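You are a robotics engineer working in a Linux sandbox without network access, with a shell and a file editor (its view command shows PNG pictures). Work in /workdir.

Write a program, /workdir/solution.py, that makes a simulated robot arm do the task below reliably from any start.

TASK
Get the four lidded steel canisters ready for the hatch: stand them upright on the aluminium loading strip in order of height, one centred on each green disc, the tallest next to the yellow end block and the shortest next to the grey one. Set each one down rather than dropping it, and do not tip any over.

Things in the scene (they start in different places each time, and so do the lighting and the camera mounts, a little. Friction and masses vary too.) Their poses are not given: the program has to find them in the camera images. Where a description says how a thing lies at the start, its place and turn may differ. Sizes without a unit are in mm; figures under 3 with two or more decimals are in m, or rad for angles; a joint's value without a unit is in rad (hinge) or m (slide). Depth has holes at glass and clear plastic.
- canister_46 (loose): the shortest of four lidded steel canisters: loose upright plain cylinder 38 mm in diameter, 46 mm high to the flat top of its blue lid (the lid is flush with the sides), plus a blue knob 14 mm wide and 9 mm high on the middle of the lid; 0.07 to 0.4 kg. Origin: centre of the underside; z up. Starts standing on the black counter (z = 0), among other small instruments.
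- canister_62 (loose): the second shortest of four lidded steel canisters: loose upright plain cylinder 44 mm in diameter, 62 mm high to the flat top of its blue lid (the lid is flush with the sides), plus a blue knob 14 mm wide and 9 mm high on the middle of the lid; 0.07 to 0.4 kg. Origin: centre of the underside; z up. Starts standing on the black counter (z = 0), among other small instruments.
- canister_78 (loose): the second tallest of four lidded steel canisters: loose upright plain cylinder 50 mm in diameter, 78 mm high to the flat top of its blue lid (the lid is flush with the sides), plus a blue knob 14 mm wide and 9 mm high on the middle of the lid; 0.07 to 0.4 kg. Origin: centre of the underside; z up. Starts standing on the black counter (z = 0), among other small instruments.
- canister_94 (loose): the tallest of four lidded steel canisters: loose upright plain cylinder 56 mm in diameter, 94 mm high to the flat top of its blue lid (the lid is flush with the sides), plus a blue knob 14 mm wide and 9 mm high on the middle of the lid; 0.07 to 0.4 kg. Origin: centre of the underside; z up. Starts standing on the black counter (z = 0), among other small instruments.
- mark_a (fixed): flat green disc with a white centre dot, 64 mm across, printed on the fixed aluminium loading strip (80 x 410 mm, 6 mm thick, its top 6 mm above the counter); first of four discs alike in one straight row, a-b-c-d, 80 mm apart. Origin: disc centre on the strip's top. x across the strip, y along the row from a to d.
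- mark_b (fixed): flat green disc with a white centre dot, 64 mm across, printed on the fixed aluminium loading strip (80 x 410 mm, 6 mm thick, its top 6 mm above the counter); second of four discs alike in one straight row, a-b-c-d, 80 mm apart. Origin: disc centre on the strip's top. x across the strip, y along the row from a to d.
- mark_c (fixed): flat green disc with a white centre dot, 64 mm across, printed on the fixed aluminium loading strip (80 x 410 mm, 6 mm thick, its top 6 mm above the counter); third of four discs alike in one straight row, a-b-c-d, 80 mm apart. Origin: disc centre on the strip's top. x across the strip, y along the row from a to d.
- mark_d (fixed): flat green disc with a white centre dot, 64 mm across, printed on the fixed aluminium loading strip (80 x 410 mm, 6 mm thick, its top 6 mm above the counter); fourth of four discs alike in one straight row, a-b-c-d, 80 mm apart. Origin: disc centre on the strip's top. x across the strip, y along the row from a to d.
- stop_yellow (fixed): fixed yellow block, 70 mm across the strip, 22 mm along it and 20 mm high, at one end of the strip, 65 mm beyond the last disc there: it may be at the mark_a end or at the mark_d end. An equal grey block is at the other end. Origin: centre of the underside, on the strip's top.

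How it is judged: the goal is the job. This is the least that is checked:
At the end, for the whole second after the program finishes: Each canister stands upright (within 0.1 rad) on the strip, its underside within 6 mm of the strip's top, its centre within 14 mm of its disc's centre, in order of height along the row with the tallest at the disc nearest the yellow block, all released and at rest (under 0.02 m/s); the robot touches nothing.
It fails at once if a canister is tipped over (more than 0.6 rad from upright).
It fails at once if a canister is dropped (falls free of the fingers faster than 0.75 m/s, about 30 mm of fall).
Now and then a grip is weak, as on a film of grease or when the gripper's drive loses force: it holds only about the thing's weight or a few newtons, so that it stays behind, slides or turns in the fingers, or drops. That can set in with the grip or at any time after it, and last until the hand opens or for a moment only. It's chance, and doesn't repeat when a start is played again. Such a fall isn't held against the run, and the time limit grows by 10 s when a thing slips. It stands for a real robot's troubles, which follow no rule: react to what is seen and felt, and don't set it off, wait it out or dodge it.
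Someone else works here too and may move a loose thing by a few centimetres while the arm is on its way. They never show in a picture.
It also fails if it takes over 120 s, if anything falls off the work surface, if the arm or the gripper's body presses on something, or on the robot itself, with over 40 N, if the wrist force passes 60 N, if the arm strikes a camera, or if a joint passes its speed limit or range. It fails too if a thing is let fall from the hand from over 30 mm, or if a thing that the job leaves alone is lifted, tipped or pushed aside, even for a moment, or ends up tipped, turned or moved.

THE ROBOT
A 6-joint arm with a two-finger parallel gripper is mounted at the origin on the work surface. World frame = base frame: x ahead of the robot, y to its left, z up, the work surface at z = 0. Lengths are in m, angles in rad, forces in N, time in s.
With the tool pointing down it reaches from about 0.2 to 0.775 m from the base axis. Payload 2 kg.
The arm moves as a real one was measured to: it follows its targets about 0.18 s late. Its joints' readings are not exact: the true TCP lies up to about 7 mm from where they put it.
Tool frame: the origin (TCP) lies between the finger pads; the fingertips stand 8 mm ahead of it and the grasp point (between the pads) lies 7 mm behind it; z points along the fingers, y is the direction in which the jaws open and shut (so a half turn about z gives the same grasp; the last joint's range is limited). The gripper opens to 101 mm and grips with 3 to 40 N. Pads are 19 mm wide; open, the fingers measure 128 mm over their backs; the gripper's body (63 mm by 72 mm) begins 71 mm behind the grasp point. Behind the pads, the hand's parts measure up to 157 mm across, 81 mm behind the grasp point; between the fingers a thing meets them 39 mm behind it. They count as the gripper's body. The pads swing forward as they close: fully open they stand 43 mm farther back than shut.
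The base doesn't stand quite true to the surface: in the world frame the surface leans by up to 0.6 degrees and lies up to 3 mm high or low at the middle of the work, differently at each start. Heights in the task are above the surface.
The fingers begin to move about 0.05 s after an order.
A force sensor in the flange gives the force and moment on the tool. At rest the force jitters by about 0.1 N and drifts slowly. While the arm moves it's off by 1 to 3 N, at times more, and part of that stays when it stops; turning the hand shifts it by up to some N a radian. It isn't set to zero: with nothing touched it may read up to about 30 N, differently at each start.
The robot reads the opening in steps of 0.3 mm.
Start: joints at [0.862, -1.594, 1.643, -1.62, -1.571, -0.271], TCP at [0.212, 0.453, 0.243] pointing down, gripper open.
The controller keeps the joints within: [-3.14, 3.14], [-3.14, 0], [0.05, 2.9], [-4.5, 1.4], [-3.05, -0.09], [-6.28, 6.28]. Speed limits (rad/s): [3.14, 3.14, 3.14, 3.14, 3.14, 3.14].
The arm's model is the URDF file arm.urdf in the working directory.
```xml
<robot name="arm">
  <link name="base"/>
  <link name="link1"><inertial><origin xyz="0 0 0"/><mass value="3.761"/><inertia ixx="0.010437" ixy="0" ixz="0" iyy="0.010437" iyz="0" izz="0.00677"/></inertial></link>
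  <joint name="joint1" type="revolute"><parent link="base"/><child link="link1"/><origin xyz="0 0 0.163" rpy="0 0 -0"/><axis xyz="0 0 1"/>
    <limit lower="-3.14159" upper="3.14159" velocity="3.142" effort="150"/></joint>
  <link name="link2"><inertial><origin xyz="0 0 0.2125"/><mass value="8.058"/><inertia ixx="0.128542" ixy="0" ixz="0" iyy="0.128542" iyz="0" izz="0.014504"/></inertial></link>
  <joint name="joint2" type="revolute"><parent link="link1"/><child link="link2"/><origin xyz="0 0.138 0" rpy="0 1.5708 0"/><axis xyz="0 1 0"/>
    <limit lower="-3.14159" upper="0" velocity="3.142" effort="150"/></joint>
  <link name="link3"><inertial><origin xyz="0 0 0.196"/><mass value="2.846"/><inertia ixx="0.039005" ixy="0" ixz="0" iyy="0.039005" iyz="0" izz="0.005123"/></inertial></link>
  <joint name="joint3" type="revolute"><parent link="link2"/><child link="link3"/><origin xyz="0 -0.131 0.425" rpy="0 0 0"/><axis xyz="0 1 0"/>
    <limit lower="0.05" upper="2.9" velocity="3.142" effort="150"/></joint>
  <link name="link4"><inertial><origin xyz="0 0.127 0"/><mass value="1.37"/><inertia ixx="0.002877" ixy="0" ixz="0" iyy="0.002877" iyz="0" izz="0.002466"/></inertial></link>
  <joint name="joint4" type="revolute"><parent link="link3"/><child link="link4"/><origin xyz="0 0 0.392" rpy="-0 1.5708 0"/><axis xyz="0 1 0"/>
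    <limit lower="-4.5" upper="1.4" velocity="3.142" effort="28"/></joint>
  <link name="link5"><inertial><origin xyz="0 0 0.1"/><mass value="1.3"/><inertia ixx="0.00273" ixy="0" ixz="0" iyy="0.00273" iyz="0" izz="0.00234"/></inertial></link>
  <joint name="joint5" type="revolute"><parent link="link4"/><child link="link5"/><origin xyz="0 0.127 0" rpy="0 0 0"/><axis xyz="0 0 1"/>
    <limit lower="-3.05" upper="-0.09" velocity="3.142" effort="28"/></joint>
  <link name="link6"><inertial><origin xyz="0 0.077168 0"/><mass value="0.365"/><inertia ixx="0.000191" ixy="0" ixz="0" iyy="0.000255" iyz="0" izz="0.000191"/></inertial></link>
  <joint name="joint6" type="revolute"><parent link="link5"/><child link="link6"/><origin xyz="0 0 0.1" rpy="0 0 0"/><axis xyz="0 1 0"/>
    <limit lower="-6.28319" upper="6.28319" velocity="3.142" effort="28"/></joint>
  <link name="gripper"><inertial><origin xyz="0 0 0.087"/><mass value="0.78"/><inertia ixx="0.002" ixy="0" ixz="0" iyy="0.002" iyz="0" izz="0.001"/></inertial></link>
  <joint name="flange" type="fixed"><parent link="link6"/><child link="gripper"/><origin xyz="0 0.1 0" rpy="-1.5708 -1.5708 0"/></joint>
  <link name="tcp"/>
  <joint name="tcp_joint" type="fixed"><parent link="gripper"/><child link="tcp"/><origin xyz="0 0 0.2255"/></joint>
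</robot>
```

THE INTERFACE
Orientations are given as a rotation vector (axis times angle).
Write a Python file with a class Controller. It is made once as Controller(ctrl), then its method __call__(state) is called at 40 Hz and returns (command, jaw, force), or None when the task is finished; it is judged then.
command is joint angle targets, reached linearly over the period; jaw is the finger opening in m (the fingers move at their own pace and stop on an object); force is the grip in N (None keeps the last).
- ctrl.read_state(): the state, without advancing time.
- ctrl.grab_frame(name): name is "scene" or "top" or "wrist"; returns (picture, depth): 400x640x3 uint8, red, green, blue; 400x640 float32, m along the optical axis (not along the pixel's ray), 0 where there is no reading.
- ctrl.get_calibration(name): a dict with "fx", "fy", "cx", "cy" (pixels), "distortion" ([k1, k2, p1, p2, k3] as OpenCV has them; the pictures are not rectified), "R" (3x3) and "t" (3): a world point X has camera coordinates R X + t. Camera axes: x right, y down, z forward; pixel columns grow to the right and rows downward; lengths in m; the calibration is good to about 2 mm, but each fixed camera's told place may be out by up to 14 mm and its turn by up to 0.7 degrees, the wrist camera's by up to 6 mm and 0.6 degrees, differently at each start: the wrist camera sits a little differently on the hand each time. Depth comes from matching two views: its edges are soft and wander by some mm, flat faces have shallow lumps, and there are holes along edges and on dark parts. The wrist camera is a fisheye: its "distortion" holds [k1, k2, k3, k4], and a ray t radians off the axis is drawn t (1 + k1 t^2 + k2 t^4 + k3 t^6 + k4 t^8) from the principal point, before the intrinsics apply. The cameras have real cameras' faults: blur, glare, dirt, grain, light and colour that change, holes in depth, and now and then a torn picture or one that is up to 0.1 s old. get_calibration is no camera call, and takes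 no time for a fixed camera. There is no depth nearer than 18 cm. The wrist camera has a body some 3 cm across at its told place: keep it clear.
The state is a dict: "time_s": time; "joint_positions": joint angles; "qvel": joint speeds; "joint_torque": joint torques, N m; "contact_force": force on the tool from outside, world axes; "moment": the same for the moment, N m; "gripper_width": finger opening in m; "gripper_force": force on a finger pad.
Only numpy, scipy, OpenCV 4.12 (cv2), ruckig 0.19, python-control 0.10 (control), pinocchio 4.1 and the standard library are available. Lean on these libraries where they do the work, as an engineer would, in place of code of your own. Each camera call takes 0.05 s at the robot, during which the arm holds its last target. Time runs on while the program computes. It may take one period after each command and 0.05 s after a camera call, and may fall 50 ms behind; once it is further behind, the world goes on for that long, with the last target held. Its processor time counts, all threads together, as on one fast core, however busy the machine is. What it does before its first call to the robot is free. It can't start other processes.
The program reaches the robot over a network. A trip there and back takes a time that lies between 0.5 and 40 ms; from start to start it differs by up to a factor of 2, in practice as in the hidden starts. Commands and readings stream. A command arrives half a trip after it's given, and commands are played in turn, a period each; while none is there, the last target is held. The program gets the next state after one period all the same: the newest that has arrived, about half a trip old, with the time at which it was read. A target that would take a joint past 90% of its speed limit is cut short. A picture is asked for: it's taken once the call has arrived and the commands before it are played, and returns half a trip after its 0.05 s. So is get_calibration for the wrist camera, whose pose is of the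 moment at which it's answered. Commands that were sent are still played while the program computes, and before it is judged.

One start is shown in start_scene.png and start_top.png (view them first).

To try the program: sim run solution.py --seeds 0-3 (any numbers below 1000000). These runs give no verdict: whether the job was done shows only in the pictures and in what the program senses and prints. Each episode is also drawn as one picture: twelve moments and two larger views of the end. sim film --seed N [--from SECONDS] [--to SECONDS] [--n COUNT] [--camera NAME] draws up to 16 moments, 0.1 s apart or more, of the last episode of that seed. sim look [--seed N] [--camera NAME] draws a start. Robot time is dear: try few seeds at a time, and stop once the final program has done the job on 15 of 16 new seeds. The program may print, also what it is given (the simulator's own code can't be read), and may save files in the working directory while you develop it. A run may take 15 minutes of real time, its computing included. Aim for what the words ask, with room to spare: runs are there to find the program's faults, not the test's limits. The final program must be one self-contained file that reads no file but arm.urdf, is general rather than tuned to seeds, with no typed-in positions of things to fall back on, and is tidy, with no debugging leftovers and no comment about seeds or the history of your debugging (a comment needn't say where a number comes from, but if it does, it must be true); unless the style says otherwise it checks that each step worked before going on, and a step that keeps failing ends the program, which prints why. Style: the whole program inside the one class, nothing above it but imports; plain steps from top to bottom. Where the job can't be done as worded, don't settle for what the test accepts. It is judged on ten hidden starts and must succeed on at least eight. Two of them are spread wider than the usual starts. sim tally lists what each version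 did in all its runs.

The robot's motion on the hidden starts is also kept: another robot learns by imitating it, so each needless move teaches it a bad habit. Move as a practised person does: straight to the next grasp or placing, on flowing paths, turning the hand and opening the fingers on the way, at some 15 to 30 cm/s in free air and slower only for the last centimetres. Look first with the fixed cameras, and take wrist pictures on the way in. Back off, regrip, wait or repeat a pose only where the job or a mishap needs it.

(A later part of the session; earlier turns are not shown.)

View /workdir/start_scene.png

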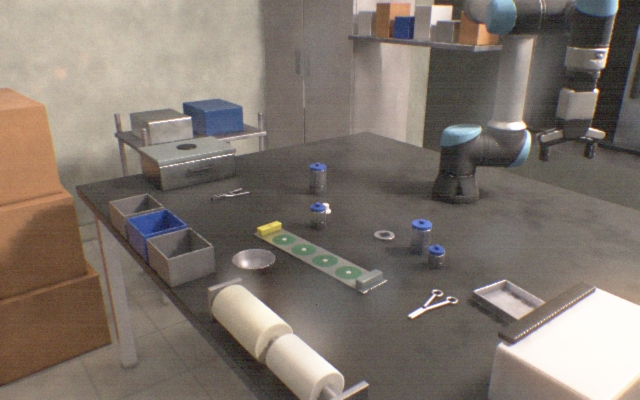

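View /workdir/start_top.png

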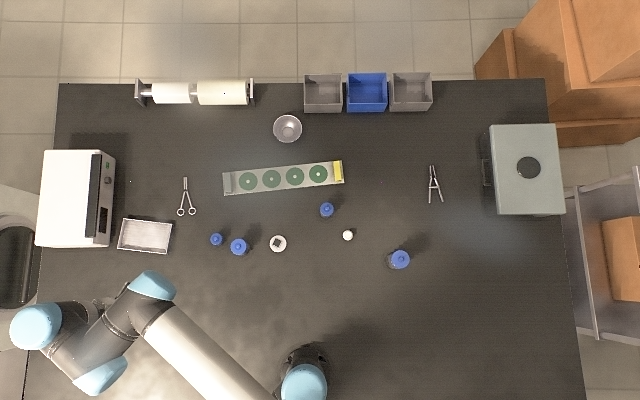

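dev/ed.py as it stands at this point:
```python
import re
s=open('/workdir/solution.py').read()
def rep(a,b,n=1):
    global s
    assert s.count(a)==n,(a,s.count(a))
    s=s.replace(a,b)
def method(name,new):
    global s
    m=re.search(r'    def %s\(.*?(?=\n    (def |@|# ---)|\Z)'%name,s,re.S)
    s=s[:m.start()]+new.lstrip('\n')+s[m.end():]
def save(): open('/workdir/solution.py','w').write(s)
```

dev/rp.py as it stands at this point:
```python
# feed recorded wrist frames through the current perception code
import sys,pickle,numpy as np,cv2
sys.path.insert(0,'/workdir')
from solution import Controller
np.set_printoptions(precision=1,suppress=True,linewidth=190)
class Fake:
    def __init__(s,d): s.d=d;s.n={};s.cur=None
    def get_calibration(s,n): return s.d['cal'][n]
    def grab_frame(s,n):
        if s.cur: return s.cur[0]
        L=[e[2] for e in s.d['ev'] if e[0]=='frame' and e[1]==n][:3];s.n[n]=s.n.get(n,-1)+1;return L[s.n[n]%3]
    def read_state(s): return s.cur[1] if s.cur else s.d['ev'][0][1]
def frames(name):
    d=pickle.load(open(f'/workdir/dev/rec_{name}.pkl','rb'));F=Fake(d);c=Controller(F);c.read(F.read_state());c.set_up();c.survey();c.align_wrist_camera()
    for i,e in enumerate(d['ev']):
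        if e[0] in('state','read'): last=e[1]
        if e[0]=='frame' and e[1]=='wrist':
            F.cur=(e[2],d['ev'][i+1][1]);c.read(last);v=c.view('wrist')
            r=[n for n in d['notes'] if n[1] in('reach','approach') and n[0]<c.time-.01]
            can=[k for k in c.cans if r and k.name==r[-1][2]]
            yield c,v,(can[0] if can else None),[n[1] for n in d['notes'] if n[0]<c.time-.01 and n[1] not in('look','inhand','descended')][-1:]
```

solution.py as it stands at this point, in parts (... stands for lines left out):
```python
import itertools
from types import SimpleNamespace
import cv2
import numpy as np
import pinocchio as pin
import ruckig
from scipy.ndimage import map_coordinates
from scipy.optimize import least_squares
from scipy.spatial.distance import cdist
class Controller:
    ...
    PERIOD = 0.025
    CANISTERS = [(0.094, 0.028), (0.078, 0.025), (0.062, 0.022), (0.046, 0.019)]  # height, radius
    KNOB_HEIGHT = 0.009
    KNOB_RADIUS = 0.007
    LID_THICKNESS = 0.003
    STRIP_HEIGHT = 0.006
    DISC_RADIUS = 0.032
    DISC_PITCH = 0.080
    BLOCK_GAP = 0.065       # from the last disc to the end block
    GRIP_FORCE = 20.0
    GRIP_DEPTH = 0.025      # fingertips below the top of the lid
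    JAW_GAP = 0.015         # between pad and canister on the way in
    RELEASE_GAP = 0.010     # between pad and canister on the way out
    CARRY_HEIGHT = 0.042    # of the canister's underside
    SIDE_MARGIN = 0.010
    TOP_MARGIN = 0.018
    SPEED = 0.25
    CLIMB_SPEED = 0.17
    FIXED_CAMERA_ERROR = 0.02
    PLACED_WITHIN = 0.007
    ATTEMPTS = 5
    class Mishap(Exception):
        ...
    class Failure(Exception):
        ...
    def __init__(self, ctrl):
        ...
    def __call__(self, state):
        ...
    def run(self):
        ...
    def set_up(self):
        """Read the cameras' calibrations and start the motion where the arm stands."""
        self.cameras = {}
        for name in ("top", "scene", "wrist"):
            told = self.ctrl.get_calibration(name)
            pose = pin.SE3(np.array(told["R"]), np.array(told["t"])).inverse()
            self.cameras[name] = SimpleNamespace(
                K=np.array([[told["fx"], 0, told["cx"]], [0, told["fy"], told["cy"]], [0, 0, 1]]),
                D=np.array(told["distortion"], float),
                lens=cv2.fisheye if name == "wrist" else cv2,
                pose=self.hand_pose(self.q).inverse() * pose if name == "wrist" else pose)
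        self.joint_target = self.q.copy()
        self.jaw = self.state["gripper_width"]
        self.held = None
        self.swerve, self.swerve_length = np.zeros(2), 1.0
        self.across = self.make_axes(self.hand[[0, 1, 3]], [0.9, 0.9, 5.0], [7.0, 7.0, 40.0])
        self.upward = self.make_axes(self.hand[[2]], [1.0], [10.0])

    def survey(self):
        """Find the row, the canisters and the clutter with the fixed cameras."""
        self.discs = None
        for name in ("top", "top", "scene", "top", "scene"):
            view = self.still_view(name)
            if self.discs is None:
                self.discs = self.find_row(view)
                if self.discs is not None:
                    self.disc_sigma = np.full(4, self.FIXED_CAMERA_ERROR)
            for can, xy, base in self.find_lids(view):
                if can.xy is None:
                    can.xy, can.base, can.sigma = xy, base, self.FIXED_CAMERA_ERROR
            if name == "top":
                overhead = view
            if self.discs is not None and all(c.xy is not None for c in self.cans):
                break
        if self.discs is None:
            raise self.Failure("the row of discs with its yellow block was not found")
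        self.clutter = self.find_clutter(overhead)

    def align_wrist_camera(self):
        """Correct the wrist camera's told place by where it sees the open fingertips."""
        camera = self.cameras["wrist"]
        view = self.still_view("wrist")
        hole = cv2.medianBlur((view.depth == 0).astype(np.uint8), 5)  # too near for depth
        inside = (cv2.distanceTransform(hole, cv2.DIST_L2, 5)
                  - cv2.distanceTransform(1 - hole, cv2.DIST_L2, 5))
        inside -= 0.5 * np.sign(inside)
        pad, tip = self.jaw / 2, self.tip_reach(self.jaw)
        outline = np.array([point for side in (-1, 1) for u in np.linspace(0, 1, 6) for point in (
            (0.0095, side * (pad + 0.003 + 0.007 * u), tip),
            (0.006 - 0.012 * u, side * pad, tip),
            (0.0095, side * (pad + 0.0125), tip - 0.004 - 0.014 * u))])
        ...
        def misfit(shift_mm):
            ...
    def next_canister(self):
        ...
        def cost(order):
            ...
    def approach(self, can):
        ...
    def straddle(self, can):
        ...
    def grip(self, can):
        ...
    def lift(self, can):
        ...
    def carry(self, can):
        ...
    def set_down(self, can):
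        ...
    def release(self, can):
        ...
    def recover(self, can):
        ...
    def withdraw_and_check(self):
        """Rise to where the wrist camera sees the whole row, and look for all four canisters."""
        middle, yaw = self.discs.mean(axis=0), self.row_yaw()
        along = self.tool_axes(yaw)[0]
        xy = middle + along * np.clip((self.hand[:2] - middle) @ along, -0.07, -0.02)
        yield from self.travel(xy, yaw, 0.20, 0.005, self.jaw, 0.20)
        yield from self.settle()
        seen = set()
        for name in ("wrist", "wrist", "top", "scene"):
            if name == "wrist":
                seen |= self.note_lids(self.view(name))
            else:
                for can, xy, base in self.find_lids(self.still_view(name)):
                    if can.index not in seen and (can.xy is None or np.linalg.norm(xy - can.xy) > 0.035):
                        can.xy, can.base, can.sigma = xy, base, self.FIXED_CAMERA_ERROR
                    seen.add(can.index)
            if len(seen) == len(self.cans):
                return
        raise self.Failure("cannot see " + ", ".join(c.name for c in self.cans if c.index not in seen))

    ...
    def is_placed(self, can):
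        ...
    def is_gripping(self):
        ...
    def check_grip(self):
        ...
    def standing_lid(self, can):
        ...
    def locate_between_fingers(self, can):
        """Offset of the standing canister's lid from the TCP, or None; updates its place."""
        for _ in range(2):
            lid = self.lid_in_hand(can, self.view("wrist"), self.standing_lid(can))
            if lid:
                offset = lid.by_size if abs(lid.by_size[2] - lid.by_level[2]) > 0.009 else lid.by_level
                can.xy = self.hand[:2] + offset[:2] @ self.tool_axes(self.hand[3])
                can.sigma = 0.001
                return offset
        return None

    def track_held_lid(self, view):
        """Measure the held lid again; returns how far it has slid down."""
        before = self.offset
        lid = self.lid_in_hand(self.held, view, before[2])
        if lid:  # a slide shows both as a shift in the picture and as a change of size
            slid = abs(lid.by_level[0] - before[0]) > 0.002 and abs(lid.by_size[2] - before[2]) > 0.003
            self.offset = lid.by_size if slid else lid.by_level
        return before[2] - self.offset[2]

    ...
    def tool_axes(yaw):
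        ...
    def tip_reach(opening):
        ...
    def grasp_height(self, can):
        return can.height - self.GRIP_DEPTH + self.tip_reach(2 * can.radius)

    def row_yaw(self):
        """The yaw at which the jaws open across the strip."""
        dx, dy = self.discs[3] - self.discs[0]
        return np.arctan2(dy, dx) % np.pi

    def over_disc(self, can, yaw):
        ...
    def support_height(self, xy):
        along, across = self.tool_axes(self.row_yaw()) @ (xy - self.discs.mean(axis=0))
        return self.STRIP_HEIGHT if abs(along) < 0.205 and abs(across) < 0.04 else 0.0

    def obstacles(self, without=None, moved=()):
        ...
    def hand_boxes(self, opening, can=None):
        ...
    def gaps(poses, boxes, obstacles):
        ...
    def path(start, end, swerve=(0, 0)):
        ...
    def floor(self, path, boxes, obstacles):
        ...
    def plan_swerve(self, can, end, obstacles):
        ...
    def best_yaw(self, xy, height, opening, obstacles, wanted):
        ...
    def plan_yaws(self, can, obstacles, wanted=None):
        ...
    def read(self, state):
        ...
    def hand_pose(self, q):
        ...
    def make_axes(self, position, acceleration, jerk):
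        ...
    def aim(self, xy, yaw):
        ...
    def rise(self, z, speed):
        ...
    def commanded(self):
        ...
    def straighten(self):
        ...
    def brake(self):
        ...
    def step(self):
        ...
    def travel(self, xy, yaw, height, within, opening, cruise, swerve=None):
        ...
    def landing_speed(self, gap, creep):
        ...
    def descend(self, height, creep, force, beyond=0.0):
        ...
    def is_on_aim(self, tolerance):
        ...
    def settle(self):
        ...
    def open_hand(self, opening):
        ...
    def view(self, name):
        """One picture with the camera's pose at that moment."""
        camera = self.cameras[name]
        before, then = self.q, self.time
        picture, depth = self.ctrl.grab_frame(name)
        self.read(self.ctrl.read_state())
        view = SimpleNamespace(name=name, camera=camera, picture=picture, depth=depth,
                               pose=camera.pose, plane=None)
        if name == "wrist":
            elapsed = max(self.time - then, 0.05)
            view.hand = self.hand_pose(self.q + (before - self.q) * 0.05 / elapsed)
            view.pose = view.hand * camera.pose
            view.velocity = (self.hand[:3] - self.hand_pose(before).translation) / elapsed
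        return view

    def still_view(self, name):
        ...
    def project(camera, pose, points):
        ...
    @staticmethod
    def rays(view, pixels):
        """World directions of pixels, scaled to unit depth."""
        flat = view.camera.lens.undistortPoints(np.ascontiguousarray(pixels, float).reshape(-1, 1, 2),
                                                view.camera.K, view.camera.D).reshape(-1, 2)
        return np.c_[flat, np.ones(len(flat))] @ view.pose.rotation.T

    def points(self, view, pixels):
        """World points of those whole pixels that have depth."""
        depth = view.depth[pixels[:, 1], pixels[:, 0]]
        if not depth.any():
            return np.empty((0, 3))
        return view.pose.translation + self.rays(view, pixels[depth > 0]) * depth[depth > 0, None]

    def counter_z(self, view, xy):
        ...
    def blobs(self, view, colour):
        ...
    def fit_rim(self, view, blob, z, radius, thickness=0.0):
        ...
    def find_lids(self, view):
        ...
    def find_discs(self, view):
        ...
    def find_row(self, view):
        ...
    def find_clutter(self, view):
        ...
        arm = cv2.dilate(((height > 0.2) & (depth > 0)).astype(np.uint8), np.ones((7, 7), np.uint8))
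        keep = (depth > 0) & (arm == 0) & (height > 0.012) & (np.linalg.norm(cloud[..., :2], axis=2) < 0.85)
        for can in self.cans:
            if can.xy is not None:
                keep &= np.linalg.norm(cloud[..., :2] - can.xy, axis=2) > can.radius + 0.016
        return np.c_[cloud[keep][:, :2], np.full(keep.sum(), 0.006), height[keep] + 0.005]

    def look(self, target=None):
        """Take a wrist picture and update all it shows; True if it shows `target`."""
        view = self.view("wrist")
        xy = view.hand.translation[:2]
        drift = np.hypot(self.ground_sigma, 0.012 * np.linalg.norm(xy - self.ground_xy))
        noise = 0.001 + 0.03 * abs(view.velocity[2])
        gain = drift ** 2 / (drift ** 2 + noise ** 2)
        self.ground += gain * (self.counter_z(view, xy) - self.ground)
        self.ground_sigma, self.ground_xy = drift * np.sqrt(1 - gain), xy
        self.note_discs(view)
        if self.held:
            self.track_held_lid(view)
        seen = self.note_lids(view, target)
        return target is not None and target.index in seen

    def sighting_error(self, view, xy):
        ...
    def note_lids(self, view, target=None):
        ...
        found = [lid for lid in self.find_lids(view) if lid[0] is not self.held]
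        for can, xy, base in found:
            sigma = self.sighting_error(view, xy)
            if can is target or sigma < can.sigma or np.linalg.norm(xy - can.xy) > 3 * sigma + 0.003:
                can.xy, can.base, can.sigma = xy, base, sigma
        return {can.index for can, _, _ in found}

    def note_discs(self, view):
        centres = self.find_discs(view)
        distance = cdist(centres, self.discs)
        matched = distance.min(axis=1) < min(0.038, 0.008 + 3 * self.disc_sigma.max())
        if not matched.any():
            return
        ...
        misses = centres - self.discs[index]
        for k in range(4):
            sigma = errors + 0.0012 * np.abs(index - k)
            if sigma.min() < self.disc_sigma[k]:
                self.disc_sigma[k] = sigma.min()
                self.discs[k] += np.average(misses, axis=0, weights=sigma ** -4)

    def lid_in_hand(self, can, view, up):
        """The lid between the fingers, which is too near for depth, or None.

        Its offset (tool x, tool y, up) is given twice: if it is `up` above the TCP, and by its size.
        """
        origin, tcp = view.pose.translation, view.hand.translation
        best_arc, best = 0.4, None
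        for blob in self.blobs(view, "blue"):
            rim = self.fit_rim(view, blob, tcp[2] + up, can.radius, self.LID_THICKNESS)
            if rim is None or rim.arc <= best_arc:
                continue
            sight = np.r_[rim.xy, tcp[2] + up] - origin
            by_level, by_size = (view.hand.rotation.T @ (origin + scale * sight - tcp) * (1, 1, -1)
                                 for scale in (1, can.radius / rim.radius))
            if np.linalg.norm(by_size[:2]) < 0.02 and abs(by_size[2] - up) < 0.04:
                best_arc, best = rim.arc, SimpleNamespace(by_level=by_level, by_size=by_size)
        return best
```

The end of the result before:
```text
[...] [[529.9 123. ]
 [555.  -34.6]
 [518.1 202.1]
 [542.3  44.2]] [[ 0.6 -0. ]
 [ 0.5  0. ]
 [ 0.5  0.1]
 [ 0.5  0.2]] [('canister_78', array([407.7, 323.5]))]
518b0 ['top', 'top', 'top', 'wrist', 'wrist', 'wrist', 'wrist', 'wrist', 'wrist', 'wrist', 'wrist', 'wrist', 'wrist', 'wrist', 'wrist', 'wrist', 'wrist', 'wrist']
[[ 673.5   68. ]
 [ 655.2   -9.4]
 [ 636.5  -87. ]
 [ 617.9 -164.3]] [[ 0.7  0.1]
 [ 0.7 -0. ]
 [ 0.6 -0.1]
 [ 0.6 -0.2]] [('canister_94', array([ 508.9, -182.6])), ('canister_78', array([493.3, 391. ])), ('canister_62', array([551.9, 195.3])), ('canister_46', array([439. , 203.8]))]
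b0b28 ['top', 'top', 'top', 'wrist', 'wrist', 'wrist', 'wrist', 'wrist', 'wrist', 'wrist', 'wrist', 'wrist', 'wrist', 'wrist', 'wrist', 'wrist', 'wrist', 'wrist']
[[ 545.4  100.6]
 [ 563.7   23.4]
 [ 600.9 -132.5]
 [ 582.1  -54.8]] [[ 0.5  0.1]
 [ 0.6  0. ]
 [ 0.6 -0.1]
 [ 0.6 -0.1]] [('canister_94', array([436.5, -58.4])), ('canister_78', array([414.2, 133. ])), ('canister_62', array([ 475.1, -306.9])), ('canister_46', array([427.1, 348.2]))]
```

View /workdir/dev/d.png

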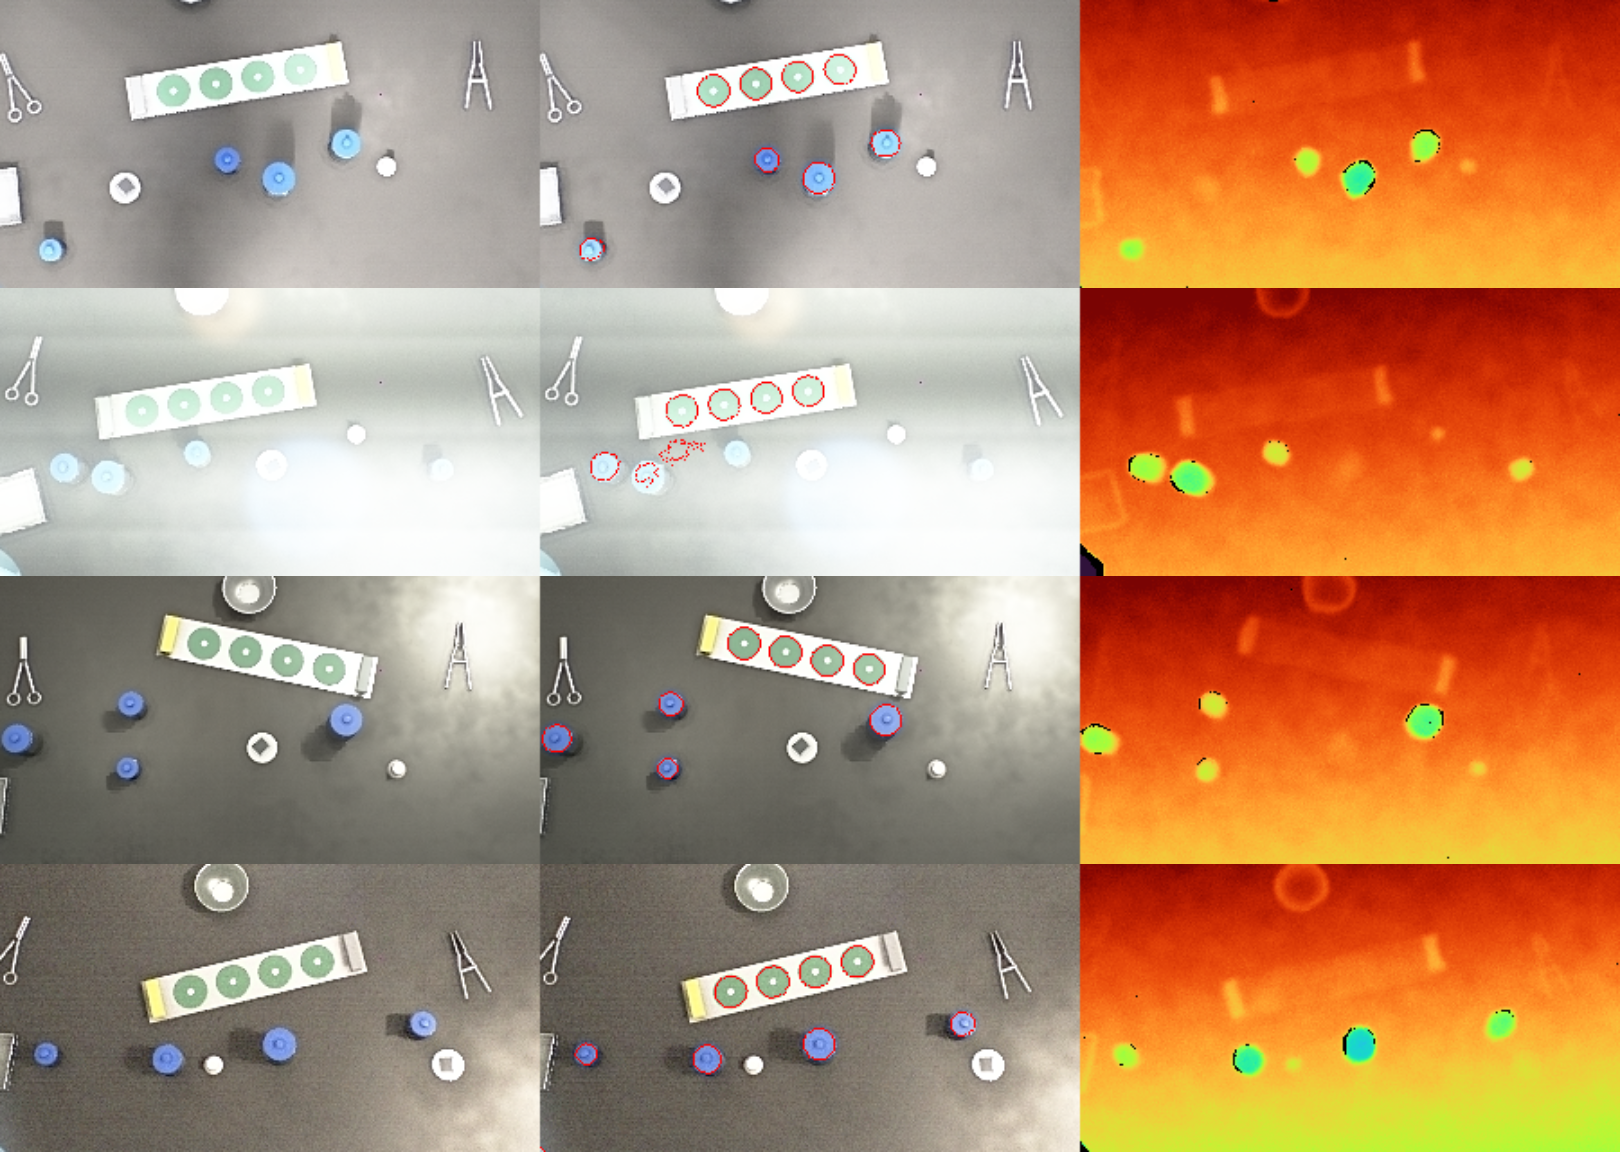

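```bash
cd /workdir/dev; python3 - <<'E'
import ed
from ed import *
a=ed.s.index('    def points(self');b=ed.s.index('    def look(self')
ed.s=ed.s[:a]+'''    def relief(self, view):
        """Add a coarse map of the picture: xy and height over the counter, whose plane is fitted."""
        camera = view.camera
        depth = cv2.medianBlur(view.depth, 3)[::camera.stride, ::camera.stride]
        cloud = cv2.transform(camera.rays * depth[..., None], view.pose.homogeneous[:3])
        sample = cloud[::5, ::5][depth[::5, ::5] > 0]
        centre, extent = (view.pose.translation[:2], 0.28) if view.name == "wrist" else ((0.45, 0), 0.4)
        sample = sample[(np.linalg.norm(sample[:, :2] - centre, axis=1) < extent) & (np.abs(sample[:, 2]) < 0.06)]
        if len(sample) < 30:
            raise self.Failure(f"the {view.name} camera does not see the counter")
        terms = np.c_[sample[:, :2], np.ones(len(sample))]
        view.plane = np.array([0, 0, np.median(sample[:, 2])])
        for share in (80, 70, 70):
            error = np.abs(sample[:, 2] - terms @ view.plane)
            flat = error <= np.percentile(error, share)
            view.plane = np.linalg.lstsq(terms[flat], sample[flat, 2], rcond=None)[0]
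        x, y, z = cv2.split(cloud)
        slope_x, slope_y, level = view.plane.tolist()
        view.xy = cloud[..., :2]
        view.height = np.where((depth > 0) & (x * x + y * y < 0.9 ** 2), z - slope_x * x - slope_y * y - level, np.nan)
        return view

    @staticmethod
    def counter_z(view, xy):
        return xy @ view.plane[:2] + view.plane[2]

    @staticmethod
    def patches(view, mask):
        """(xy, heights) of each connected patch of a mask on the relief, thin lines left out."""
        mask = cv2.morphologyEx(mask.astype(np.uint8), cv2.MORPH_OPEN, np.ones((3, 3), np.uint8))
        count, labels, stats, _ = cv2.connectedComponentsWithStats(mask)
        for label in range(1, count):
            left, top, width, height, _ = stats[label]
            box = np.s_[top:top + height, left:left + width]
            inside = labels[box] == label
            yield np.ascontiguousarray(view.xy[box][inside]), view.height[box][inside]

    def find_lids(self, view):
        """(canister, xy, height of its underside) for each round, flat top of a canister's size."""
        found = []
        for can in self.cans:
            best_fill, best = 0.75, None
            for xy, heights in self.patches(view, np.abs(view.height - can.height - 0.004) < 0.013):
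                centre, radius = cv2.minEnclosingCircle(xy)
                centre = np.array(centre)
                smallest = 0.85 if view.name == "wrist" else 0.3  # from afar, depth rounds a lid off
                if not smallest < radius / can.radius < 1.45 or np.linalg.norm(centre) > 0.775:
                    continue
                base = 0.0 if self.marks is None else self.support_height(centre)
                top = base + can.height
                if abs(np.percentile(heights, 60) - top) > 0.007:
                    continue
                distance = np.hypot(view.xy[..., 0] - centre[0], view.xy[..., 1] - centre[1])
                near = (distance < can.radius + 0.022) & np.isfinite(view.height)
                distance, level = distance[near], np.abs(view.height[near] - top) < 0.014
                inner, outer = level[distance < 0.6 * can.radius], level[distance > can.radius + 0.012]
                fill = inner.sum() / max(len(inner), 5) - outer.sum() / max(len(outer), 5)
                if fill > best_fill:
                    best_fill, best = fill, (centre, base, xy[np.abs(heights - top) < 0.004])
            if best:
                centre, base, flat = best
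                if view.name == "wrist" and len(flat) > 10:
                    centre = np.array(cv2.minEnclosingCircle(flat)[0])
                    z = self.counter_z(view, centre) + base + can.height
                    rim = self.fit_rim(view, self.BLUE, centre, z, can.radius, 0.006, self.LID_THICKNESS)
                    if rim and rim.arc > 0.6 and abs(rim.radius - can.radius) < 0.0015:
                        centre = rim.xy
                found.append((can, centre, base))
        return found

    def find_blocks(self, view):
        """(centre, direction of the long side) of each patch shaped like an end block."""
        lowest = 0.021 if view.name == "wrist" else 0.015
        tall = cv2.dilate((view.height > 0.04).astype(np.uint8), np.ones((5, 5), np.uint8))
        blocks = []
        for xy, heights in self.patches(view, (view.height > lowest) & (tall == 0)):
            corners = cv2.boxPoints(cv2.minAreaRect(xy * 1000)) / 1000
            short, long = sorted((corners[1] - corners[0], corners[2] - corners[1]), key=np.linalg.norm)
            width, length = np.linalg.norm(short), np.linalg.norm(long)
            slack = 0.007 if view.name == "wrist" else 0.016
            if abs(length - 0.070) < slack and abs(width - 0.022) < slack and heights.max() < 0.036:
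                blocks.append((corners.mean(axis=0).astype(float), long / length))
        return blocks

    def find_row(self, view):
        """The six marks (block, four discs, block) from the two end blocks, or None."""
        span = self.STATIONS[-1] - self.STATIONS[0]
        for (a, side_a), (b, side_b) in itertools.combinations(self.find_blocks(view), 2):
            distance = np.linalg.norm(b - a)
            along = (b - a) / distance
            if abs(distance - span) < 0.015 and max(abs(side_a @ along), abs(side_b @ along)) < 0.35:
                return (a + b) / 2 + np.outer(self.STATIONS, along)
        return None

    def yellowness(self, view, xy):
        """How yellow the block near xy looks."""
        near = (np.linalg.norm(view.xy - xy, axis=2) < 0.045) & (np.abs(view.height - 0.024) < 0.012)
        stride = view.camera.stride
        red, green, blue = cv2.blur(view.picture, (3, 3))[::stride, ::stride][near].astype(float).T
        return np.percentile(np.minimum(red, green) - blue, 70) if near.sum() > 10 else np.nan

    def find_clutter(self, view):
        """Whatever else stands on the counter, as thin cylinders (x, y, radius, height)."""
        arm = cv2.dilate((view.height > 0.2).astype(np.uint8), np.ones((13, 13), np.uint8))
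        keep = ((view.height > 0.013) & (arm == 0))[::2, ::2]
        xy, height = view.xy[::2, ::2][keep], view.height[::2, ::2][keep]
        height = np.maximum(height + 0.004, 0.030)  # from afar, small things look lower than they are
        for can in self.cans:
            if can.xy is not None:
                apart = np.linalg.norm(xy - can.xy, axis=1) > can.radius + 0.018
                xy, height = xy[apart], height[apart]
        return np.c_[xy, np.full(len(xy), 0.005), height]

    def fit_rim(self, view, colour, xy, z, radius, slack, thickness=0.0):
        """Fit a level circle at z, of about `radius` and within `slack` of xy, to a colour's edges."""
        origin = view.pose.translation
        turn = np.linspace(0, 2 * np.pi, 12, endpoint=False)
        ring = np.c_[xy + (radius + slack) * np.c_[np.cos(turn), np.sin(turn)], np.full(12, z)]
        if ((ring - origin) @ view.pose.rotation[:, 2]).min() < 0.05:
            return None
        outline = self.project(view.camera, view.pose, ring)
        size = view.picture.shape[1::-1]
        left, top = np.clip(outline.min(axis=0) - 4, 0, size).astype(int)
        right, bottom = np.clip(outline.max(axis=0) + 5, 0, size).astype(int)
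        if min(right - left, bottom - top) < 16:
            return None

        # Edge pixels of the colour, with the direction in which it grows.
        patch = view.picture[top:bottom, left:right].astype(np.float32)
        score = cv2.GaussianBlur(cv2.transform(patch, np.array([colour])), (0, 0), 1.3)
        du, dv = cv2.Sobel(score, -1, 1, 0, scale=8), cv2.Sobel(score, -1, 0, 1, scale=8)
        steepness = cv2.magnitude(du, dv)
        least = max(60.0, 3 * float(np.median(steepness[::3, ::3])))
        v, u = np.nonzero(cv2.Canny(du.astype(np.int16), dv.astype(np.int16), least, least, L2gradient=True))
        if len(u) < 20:
            return None
        weight = steepness[v, u]
        edge = np.c_[u + left, v + top]
        rays = self.rays(view, edge)
        beside = self.rays(view, edge + np.c_[dv[v, u], -du[v, u]] / weight[:, None])

        # The same in the circle's plane; on the side facing the camera the lower rim shows.
        slant = rays[:, :2] / -rays[:, [2]]
        tangent = beside[:, :2] / -beside[:, [2]] - slant
        inward = np.c_[tangent[:, 1], -tangent[:, 0]] / np.linalg.norm(tangent, axis=1)[:, None]
        near_side = (inward * slant).sum(axis=1) > 0
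        rim = origin[:2] + slant * (origin[2] - z + thickness * near_side)[:, None]

        # Each edge point votes for a centre; the circle is then fitted to those that agree.
        votes = rim + radius * inward
        voters = np.flatnonzero(np.linalg.norm(votes - xy, axis=1) < slack + 0.2 * radius)
        if len(voters) < 15:
            return None
        voters = voters[::1 + len(voters) // 300]
        agree = cdist(votes[voters], votes[voters]) < 0.25 * radius
        centre, fitted = votes[voters][agree[(agree @ weight[voters]).argmax()]].mean(axis=0), radius
        for band in (0.25, 0.12, 0.07, 0.05):
            distance = np.linalg.norm(centre - rim, axis=1)
            facing = ((centre - rim) * inward).sum(axis=1) > 0.9 * distance
            good = facing & (np.abs(distance - fitted) < band * radius)
            if good.sum() < 15:
                return None
            outward, trust = (rim[good] - centre) / distance[good, None], np.sqrt(weight[good])
            change = np.linalg.lstsq(np.c_[outward, np.ones(good.sum())] * trust[:, None],
                                     (distance[good] - fitted) * trust, rcond=None)[0]
            centre, fitted = centre + change[:2], fitted + change[2]
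        sectors = np.unique(np.floor(np.arctan2(outward[:, 1], outward[:, 0]) * 12 / np.pi))
        return SimpleNamespace(xy=centre, radius=fitted, arc=len(sectors) / 24)

'''+ed.s[b:]
method('note_discs','''
    def find_marks(self, view):
        """(number of the mark, xy) for each block and disc that a wrist picture shows."""
        slack = min(0.035, 0.008 + 2 * self.mark_sigma.max())
        found = []
        for centre, _ in self.find_blocks(view):
            found += [(k, centre) for k in (0, 5) if np.linalg.norm(centre - self.marks[k]) < slack]
        for k in range(1, 5):
            z = self.counter_z(view, self.marks[k]) + self.STRIP_HEIGHT
            rim = self.fit_rim(view, self.GREEN, self.marks[k], z, self.DISC_RADIUS, slack)
            if rim and rim.arc > 0.5 and abs(rim.radius - self.DISC_RADIUS) < 0.002:
                found.append((k, rim.xy))
        return found

    def note_marks(self, view):
        """Correct each mark from the sightings nearest to it, where they beat what is known."""
        found = self.find_marks(view)
        if not found:
            return
        index, centres = (np.array(column) for column in zip(*found))
        errors = self.sighting_error(view, centres)
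        misses = centres - self.marks[index]
        if self.mark_sigma.min() >= self.FIXED_CAMERA_ERROR:  # that error is shared by all it saw
            shift = misses.mean(axis=0)
            self.clutter[:, :2] += shift
            for can in self.cans:
                if can.xy is not None and can.sigma >= self.FIXED_CAMERA_ERROR:
                    can.xy, can.sigma = can.xy + shift, errors.min() + 0.003
        for k in range(len(self.marks)):
            sigma = errors + 0.0012 * np.abs(index - k)
            if sigma.min() < self.mark_sigma[k]:
                self.mark_sigma[k] = sigma.min()
                self.marks[k] += np.average(misses, axis=0, weights=sigma ** -4)
''')
method('lid_in_hand','''
    def lid_in_hand(self, can, view, up):
        """The lid between the fingers, which is too near for depth, or None.

        Its offset (tool x, tool y, up) is given twice: if it is `up` above the TCP, and by its size.
        """
        origin, tcp = view.pose.translation, view.hand.translation
        rim = self.fit_rim(view, self.BLUE, tcp[:2], tcp[2] + up, can.radius, 0.025, self.LID_THICKNESS)
        if rim is None or rim.arc < 0.5:
            return None
        sight = np.r_[rim.xy, tcp[2] + up] - origin
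        by_level, by_size = (view.hand.rotation.T @ (origin + scale * sight - tcp) * (1, 1, -1)
                             for scale in (1, can.radius / rim.radius))
        if np.linalg.norm(by_size[:2]) > 0.025 or abs(by_size[2] - up) > 0.04:
            return None
        return SimpleNamespace(by_level=by_level, by_size=by_size)
''')
method('survey','''
    def survey(self):
        """Find the row, its yellow end, the canisters and the clutter with the fixed cameras."""
        self.marks = None
        for name in ("top", "top", "scene"):
            view = self.relief(self.still_view(name))
            self.marks = self.find_row(view)
            if self.marks is not None:
                break
        else:
            raise self.Failure("the strip's two end blocks were not found")
        self.mark_sigma = np.full(len(self.marks), self.FIXED_CAMERA_ERROR)
        for can, xy, base in self.find_lids(view):
            can.xy, can.base, can.sigma = xy, base, self.FIXED_CAMERA_ERROR
        self.clutter = self.find_clutter(view)

        evidence = 0.0
        for name in ("scene", "top", "scene", "top", None):
            evidence += np.nan_to_num(self.yellowness(view, self.marks[0]) - self.yellowness(view, self.marks[-1]))
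            if abs(evidence) > 50:
                break
            if name is None:
                raise self.Failure("cannot tell the yellow block from the grey one")
            view = self.relief(self.view(name))
        if evidence < 0:
            self.marks = self.marks[::-1].copy()
        self.discs = self.marks[1:-1]
''')
rep('''    DISC_PITCH = 0.080
    BLOCK_GAP = 0.065       # from the last disc to the end block
''','''    STATIONS = np.array([-0.185, -0.12, -0.04, 0.04, 0.12, 0.185])  # block, four discs, block
    BLUE = (-0.6, -0.4, 1.0)    # weights of red, green and blue that bring out a colour
    GREEN = (-0.6, 1.0, -0.4)
''')
rep('''            self.cameras[name] = SimpleNamespace(''','''            camera = self.cameras[name] = SimpleNamespace(''')
rep('''if name == "wrist" else pose)
''','''if name == "wrist" else pose,
                stride=2 if name == "wrist" else 1)
            grid = np.mgrid[0:640:8, 0:400:8]
''')
rep('''            grid = np.mgrid[0:640:8, 0:400:8]
''','''            grid = np.mgrid[0:640:camera.stride, 0:400:camera.stride].T
            camera.rays = self.undistort(camera, grid).reshape(*grid.shape[:2], 3).astype(np.float32)
''')
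method('rays','''
    def undistort(camera, pixels):
        """Directions of pixels in the camera's frame, scaled to unit depth."""
        pixels = np.ascontiguousarray(pixels, float).reshape(-1, 1, 2)
        flat = camera.lens.undistortPoints(pixels, camera.K, camera.D).reshape(-1, 2)
        return np.c_[flat, np.ones(len(flat))]

    def rays(self, view, pixels):
        return self.undistort(view.camera, pixels) @ view.pose.rotation.T
''')
rep('''depth=depth,
                               pose=camera.pose, plane=None)''','''depth=depth, pose=camera.pose)''')
rep('''        view = self.view("wrist")
        xy = view.hand''','''        view = self.relief(self.view("wrist"))
        xy = view.hand''')
rep('self.note_discs(view)','self.note_marks(view)')
rep('self.note_lids(self.view(name))','self.note_lids(self.relief(self.view(name)))')
rep('self.find_lids(self.still_view(name))','self.find_lids(self.relief(self.still_view(name)))')
rep('base = 0.0 if self.marks is None else self.support_height(centre)','base = self.support_height(centre)')
rep('''        dx, dy = self.discs[3] - self.discs[0]''','''        dx, dy = self.marks[-1] - self.marks[0]''')
rep('''(xy - self.discs.mean(axis=0))
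        return''','''(xy - self.marks.mean(axis=0))
        return''')
rep('''        return can.height - self.GRIP_DEPTH + self''','''        return can.height - min(self.GRIP_DEPTH, 0.45 * can.height) + self''')
save()
t=open('rp.py').read()
t=t.replace("""        L=[e[2] for e in s.d['ev'] if e[0]=='frame' and e[1]==n][:3];s.n[n]=s.n.get(n,-1)+1;return L[s.n[n]%3]""",
"""        L=[e[2] for e in s.d['ev'] if e[0]=='frame' and e[1]==n][:3] or [e[2] for e in s.d['ev'] if e[0]=='frame' and e[1]=='top'][:3]
        if n=='scene' and not any(e[0]=='frame' and e[1]==n for e in s.d['ev']): raise KeyError
        s.n[n]=s.n.get(n,-1)+1;return L[s.n[n]%len(L)]""").replace("c.set_up();c.survey();","c.set_up();survey(c);")
t=t.replace("def frames","""def survey(c):
    try: c.survey()
    except KeyError: c.discs=c.marks[1:-1]
def frames""")
open('rp.py','w').write(t)
E
cat > r6.py <<'E'
from rp import *
import glob,time
for f in sorted(glob.glob('rec_*.pkl')):
    d=pickle.load(open(f,'rb'));F=Fake(d);c=Controller(F);c.read(F.read_state());t=time.process_time();c.set_up();t1=time.process_time();survey(c);t2=time.process_time()
    v=c.relief(c.still_view('top'))
    hs=[]
    for k in c.cans:
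        if k.xy is None: hs.append(None);continue
        for xy,h in c.patches(v,np.abs(v.height-k.height-.004)<.013):
            if np.linalg.norm(xy.mean(0)-k.xy)<.01: hs.append('%.1f/%.2f/%d'%((np.percentile(h,60)-k.height)*1e3,cv2.minEnclosingCircle(xy)[1]/k.radius,len(h)))
    B=c.find_blocks(v)
    print(f,'%.2f %.2f'%(t1-t,t2-t1),len(B),'%.1f'%(np.linalg.norm(B[0][0]-B[-1][0])*1e3),[round(c.yellowness(v,c.marks[i])) for i in(0,5)],hs,len(c.clutter))
E
python3 r6.py
cat > r7.py <<'E'
from rp import *
import time
for name in sys.argv[1:]:
  print(name)
  for c,v,can,ph in frames(name):
    t=time.process_time();c.relief(v);L=c.find_lids(v);M=c.find_marks(v);o=c.lid_in_hand(can,v,can.height-c.grasp_height(can)) if can and ph[0] not in('approach',) else None;t=time.process_time()-t
    print('%.1f %s %dms v%d'%(c.time,ph and ph[0][:5],t*1e3,np.linalg.norm(v.velocity[:2])*1e3),' '.join('c%d(%.1f,%.1f)'%(a.index,*(b*1e3)) for a,b,_ in L),'|',' '.join('m%d(%.1f,%.1f)'%(a,*((b-c.marks[a])*1e3)) for a,b in M),'|',o and o.by_size*1e3)
E
python3 r7.py 518b0 3ec57 | awk 'NR<24 || NR>60'
```

```text
rec_3ec57.pkl 0.11 0.12 2 372.8 [88, 5] ['0.3/0.93/211', '-0.4/0.88/136', '-0.5/0.78/92', '-0.8/0.93/77'] 2410
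rec_4e793.pkl 0.09 0.16 2 367.1 [26, 1] ['-1.1/0.91/187', '0.1/1.04/156', '-2.4/0.81/76', '2.1/0.86/72'] 2466
rec_518b0.pkl 0.09 0.13 2 374.5 [90, 6] ['-2.1/0.91/180', '-2.4/0.87/129', '-0.2/0.80/90', '-1.8/0.79/64'] 2287
rec_65f22.pkl 0.08 0.12 2 369.7 [91, -7] ['-2.3/0.91/162', '-0.3/0.92/144', '1.9/0.97/121', '-0.1/0.89/83'] 2411
rec_70679.pkl 0.09 0.09 2 373.1 [88, -1] ['1.3/0.99/198', '-0.6/0.86/122', '0.2/0.83/98', '0.2/0.75/53'] 2221
rec_9eb71.pkl 0.09 0.10 2 373.3 [62, 7] ['-0.4/0.91/186', '0.4/0.93/153', '-1.6/0.95/118', '2.4/0.91/84'] 2057
rec_a1a44.pkl 0.08 0.10 2 367.2 [88, 6] ['-1.6/0.92/207', '0.2/0.83/133', '-0.3/0.87/107', '-0.2/0.79/62'] 2373
rec_b0b28.pkl 0.08 0.10 2 372.3 [96, 10] ['1.8/0.89/193', '-1.4/0.84/129', '2.1/1.05/131', '0.3/0.93/88'] 2476
rec_c0a0a.pkl 0.08 0.11 2 373.4 [78, 1] ['0.0/0.90/194', '-0.9/0.97/154', '0.6/0.83/103', '-0.1/0.84/69'] 2331
rec_f39f4.pkl 0.07 0.10 2 366.7 [20, 0] ['-0.1/0.94/174', '0.3/0.96/130', '0.7/0.77/84', '0.9/0.86/76'] 2179
rec_f3f47.pkl 0.06 0.09 2 374.5 [83, 5] ['-0.4/1.03/213', '0.8/1.04/173', '1.5/0.85/88', '-0.6/0.95/89'] 2032
518b0
0.3 [] 31ms v0 c0(506.8,-175.0) c1(490.9,392.6) c2(549.5,199.0) c3(437.7,203.8) |  | None
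0.3 [] 26ms v0 c0(505.8,-188.7) c1(490.9,392.6) c2(549.4,199.0) c3(435.8,204.7) |  | None
0.4 [] 29ms v0 c1(490.9,392.5) c2(549.5,198.8) c3(440.3,203.7) | m0(0.3,-5.2) | None
0.5 [] 25ms v0 c0(506.8,-183.9) c1(490.9,392.6) c2(549.5,199.0) c3(438.3,204.0) |  | None
1.6 appro 32ms v248 c0(516.8,-178.7) c1(494.4,389.8) c2(553.3,195.7) c3(439.4,204.8) | m0(-1.0,-2.3) | None
2.1 appro 23ms v222 c2(555.5,195.1) c3(441.1,203.1) | m0(3.2,-3.5) | None
2.4 appro 21ms v45 c2(553.5,195.3) c3(441.4,203.5) | m0(6.9,-4.3) | None
3.5 strad 15ms v0  | m0(2.4,-3.1) | [ 3.8  0.1 24.7]
4.3 lift 16ms v0  | m0(5.2,-4.7) | [ 2.  -0.2 23. ]
6.2 carry 24ms v225 c0(510.4,-184.4) | m2(4.9,-6.4) | [-5.5  0.7 13.2]
6.5 carry 26ms v50 c0(511.6,-185.7) | m2(4.0,-4.9) m3(3.1,-5.7) | [-4.5  0.6 14.8]
7.7 relea 17ms v0  | m2(4.1,-4.8) m3(3.4,-5.6) m4(3.7,-5.3) | [-5.5  0.3 14. ]
8.8 appro 20ms v213 c0(511.7,-187.6) c3(616.7,-168.5) | m5(3.4,-5.8) | None
9.1 appro 19ms v45 c0(511.1,-187.2) c3(617.1,-168.8) | m5(3.2,-5.6) m2(3.7,-6.3) m3(3.5,-6.2) | None
9.2 appro 20ms v26 c0(511.1,-187.1) c3(616.5,-168.5) | m5(3.4,-6.5) m2(3.9,-6.1) m3(3.5,-6.1) | None
10.2 recov 21ms v1 c0(511.0,-187.3) c3(616.7,-169.0) | m5(2.5,-6.8) m2(4.3,-6.0) m3(4.0,-6.4) | None
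10.9 recov 22ms v1 c0(511.1,-187.8) c3(616.8,-169.7) | m5(1.8,-6.5) m2(4.0,-6.5) m3(3.7,-6.9) | None
12.0 recov 19ms v19 c0(510.4,-188.8) c3(614.9,-170.3) | m5(2.3,-7.9) m3(3.5,-7.5) m4(3.5,-7.0) | None
12.6 appro 17ms v207 c0(510.6,-187.2) c3(614.9,-164.9) | m5(3.0,-6.0) | None
12.9 appro 18ms v47 c0(510.9,-187.9) c3(614.8,-166.3) | m5(3.9,-7.0) m2(4.0,-5.7) m3(3.7,-6.2) | None
13.0 appro 18ms v27 c0(510.9,-188.0) c3(616.2,-168.9) | m5(2.8,-6.9) m2(3.9,-6.3) m3(3.6,-6.3) | None
14.0 recov 22ms v0 c0(511.0,-187.3) c3(615.0,-166.8) | m5(3.7,-6.7) m2(4.4,-6.2) m3(4.0,-6.3) | None
12.5 carry 30ms v46 c2(501.2,124.2) | m0(2.8,-6.7) m1(3.1,-6.5) m2(3.1,-6.9) | [ 0.8 -0.3 23.3]
13.9 relea 28ms v0  | m1(2.7,-6.6) m2(3.0,-6.7) | [-0.6  0.2 22.7]
15.2 reach 32ms v220 c1(668.4,101.0) c2(497.7,124.8) | m0(-0.5,-6.4) m1(0.5,-5.6) m2(1.8,-5.3) | None
15.5 reach 35ms v47 c1(668.8,101.0) c2(499.3,125.0) c3(685.2,-49.9) | m0(1.9,-6.2) m1(2.4,-6.0) m2(2.8,-5.8) | None
16.4 reach 25ms v0  | m1(2.4,-5.7) m2(2.7,-5.6) m3(2.8,-5.7) | [ 1.  -0.4 21.5]
17.2 lift 24ms v2  | m1(2.5,-5.9) m2(2.9,-5.9) m3(2.7,-5.7) | [ 1.6 -0.7 22.9]
18.3 carry 29ms v219  | m1(3.9,-7.8) m2(6.1,-9.6) | [ 0.6 -0.5 21.4]
18.6 carry 32ms v47 c3(676.9,-55.1) | m1(2.6,-7.5) m3(3.0,-7.1) | [ 0.4 -0.4 21. ]
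20.0 relea 25ms v0  | m1(2.4,-7.1) m3(3.1,-7.0) | [-2.2  0.7 18.9]
22.8 reach 20ms v219 c0(346.7,-407.1) | m5(-1.9,-10.5) | None
23.2 reach 19ms v42 c0(344.7,-407.1) |  | None
24.1 reach 12ms v0  |  | [ 0.8 -0.3 25.4]
25.0 lift 13ms v2  |  | [ 0.6 -0.5 25.9]
28.2 carry 19ms v218 c3(678.6,-46.5) | m0(3.6,-5.6) m1(3.9,-4.6) | [ 0.1 -0.5 25.4]
28.5 carry 16ms v42  | m0(1.0,-7.6) m1(3.0,-6.2) | [ 0.1 -0.6 25.4]
30.3 relea 18ms v0  | m0(1.8,-6.0) | [-2.2  0.  23.8]
32.0 withd 36ms v0 c0(668.8,178.9) c1(670.1,99.1) c2(672.1,21.0) c3(674.0,-59.2) | m0(2.7,-7.5) m2(3.3,-7.8) m4(4.1,-7.4) | None
```

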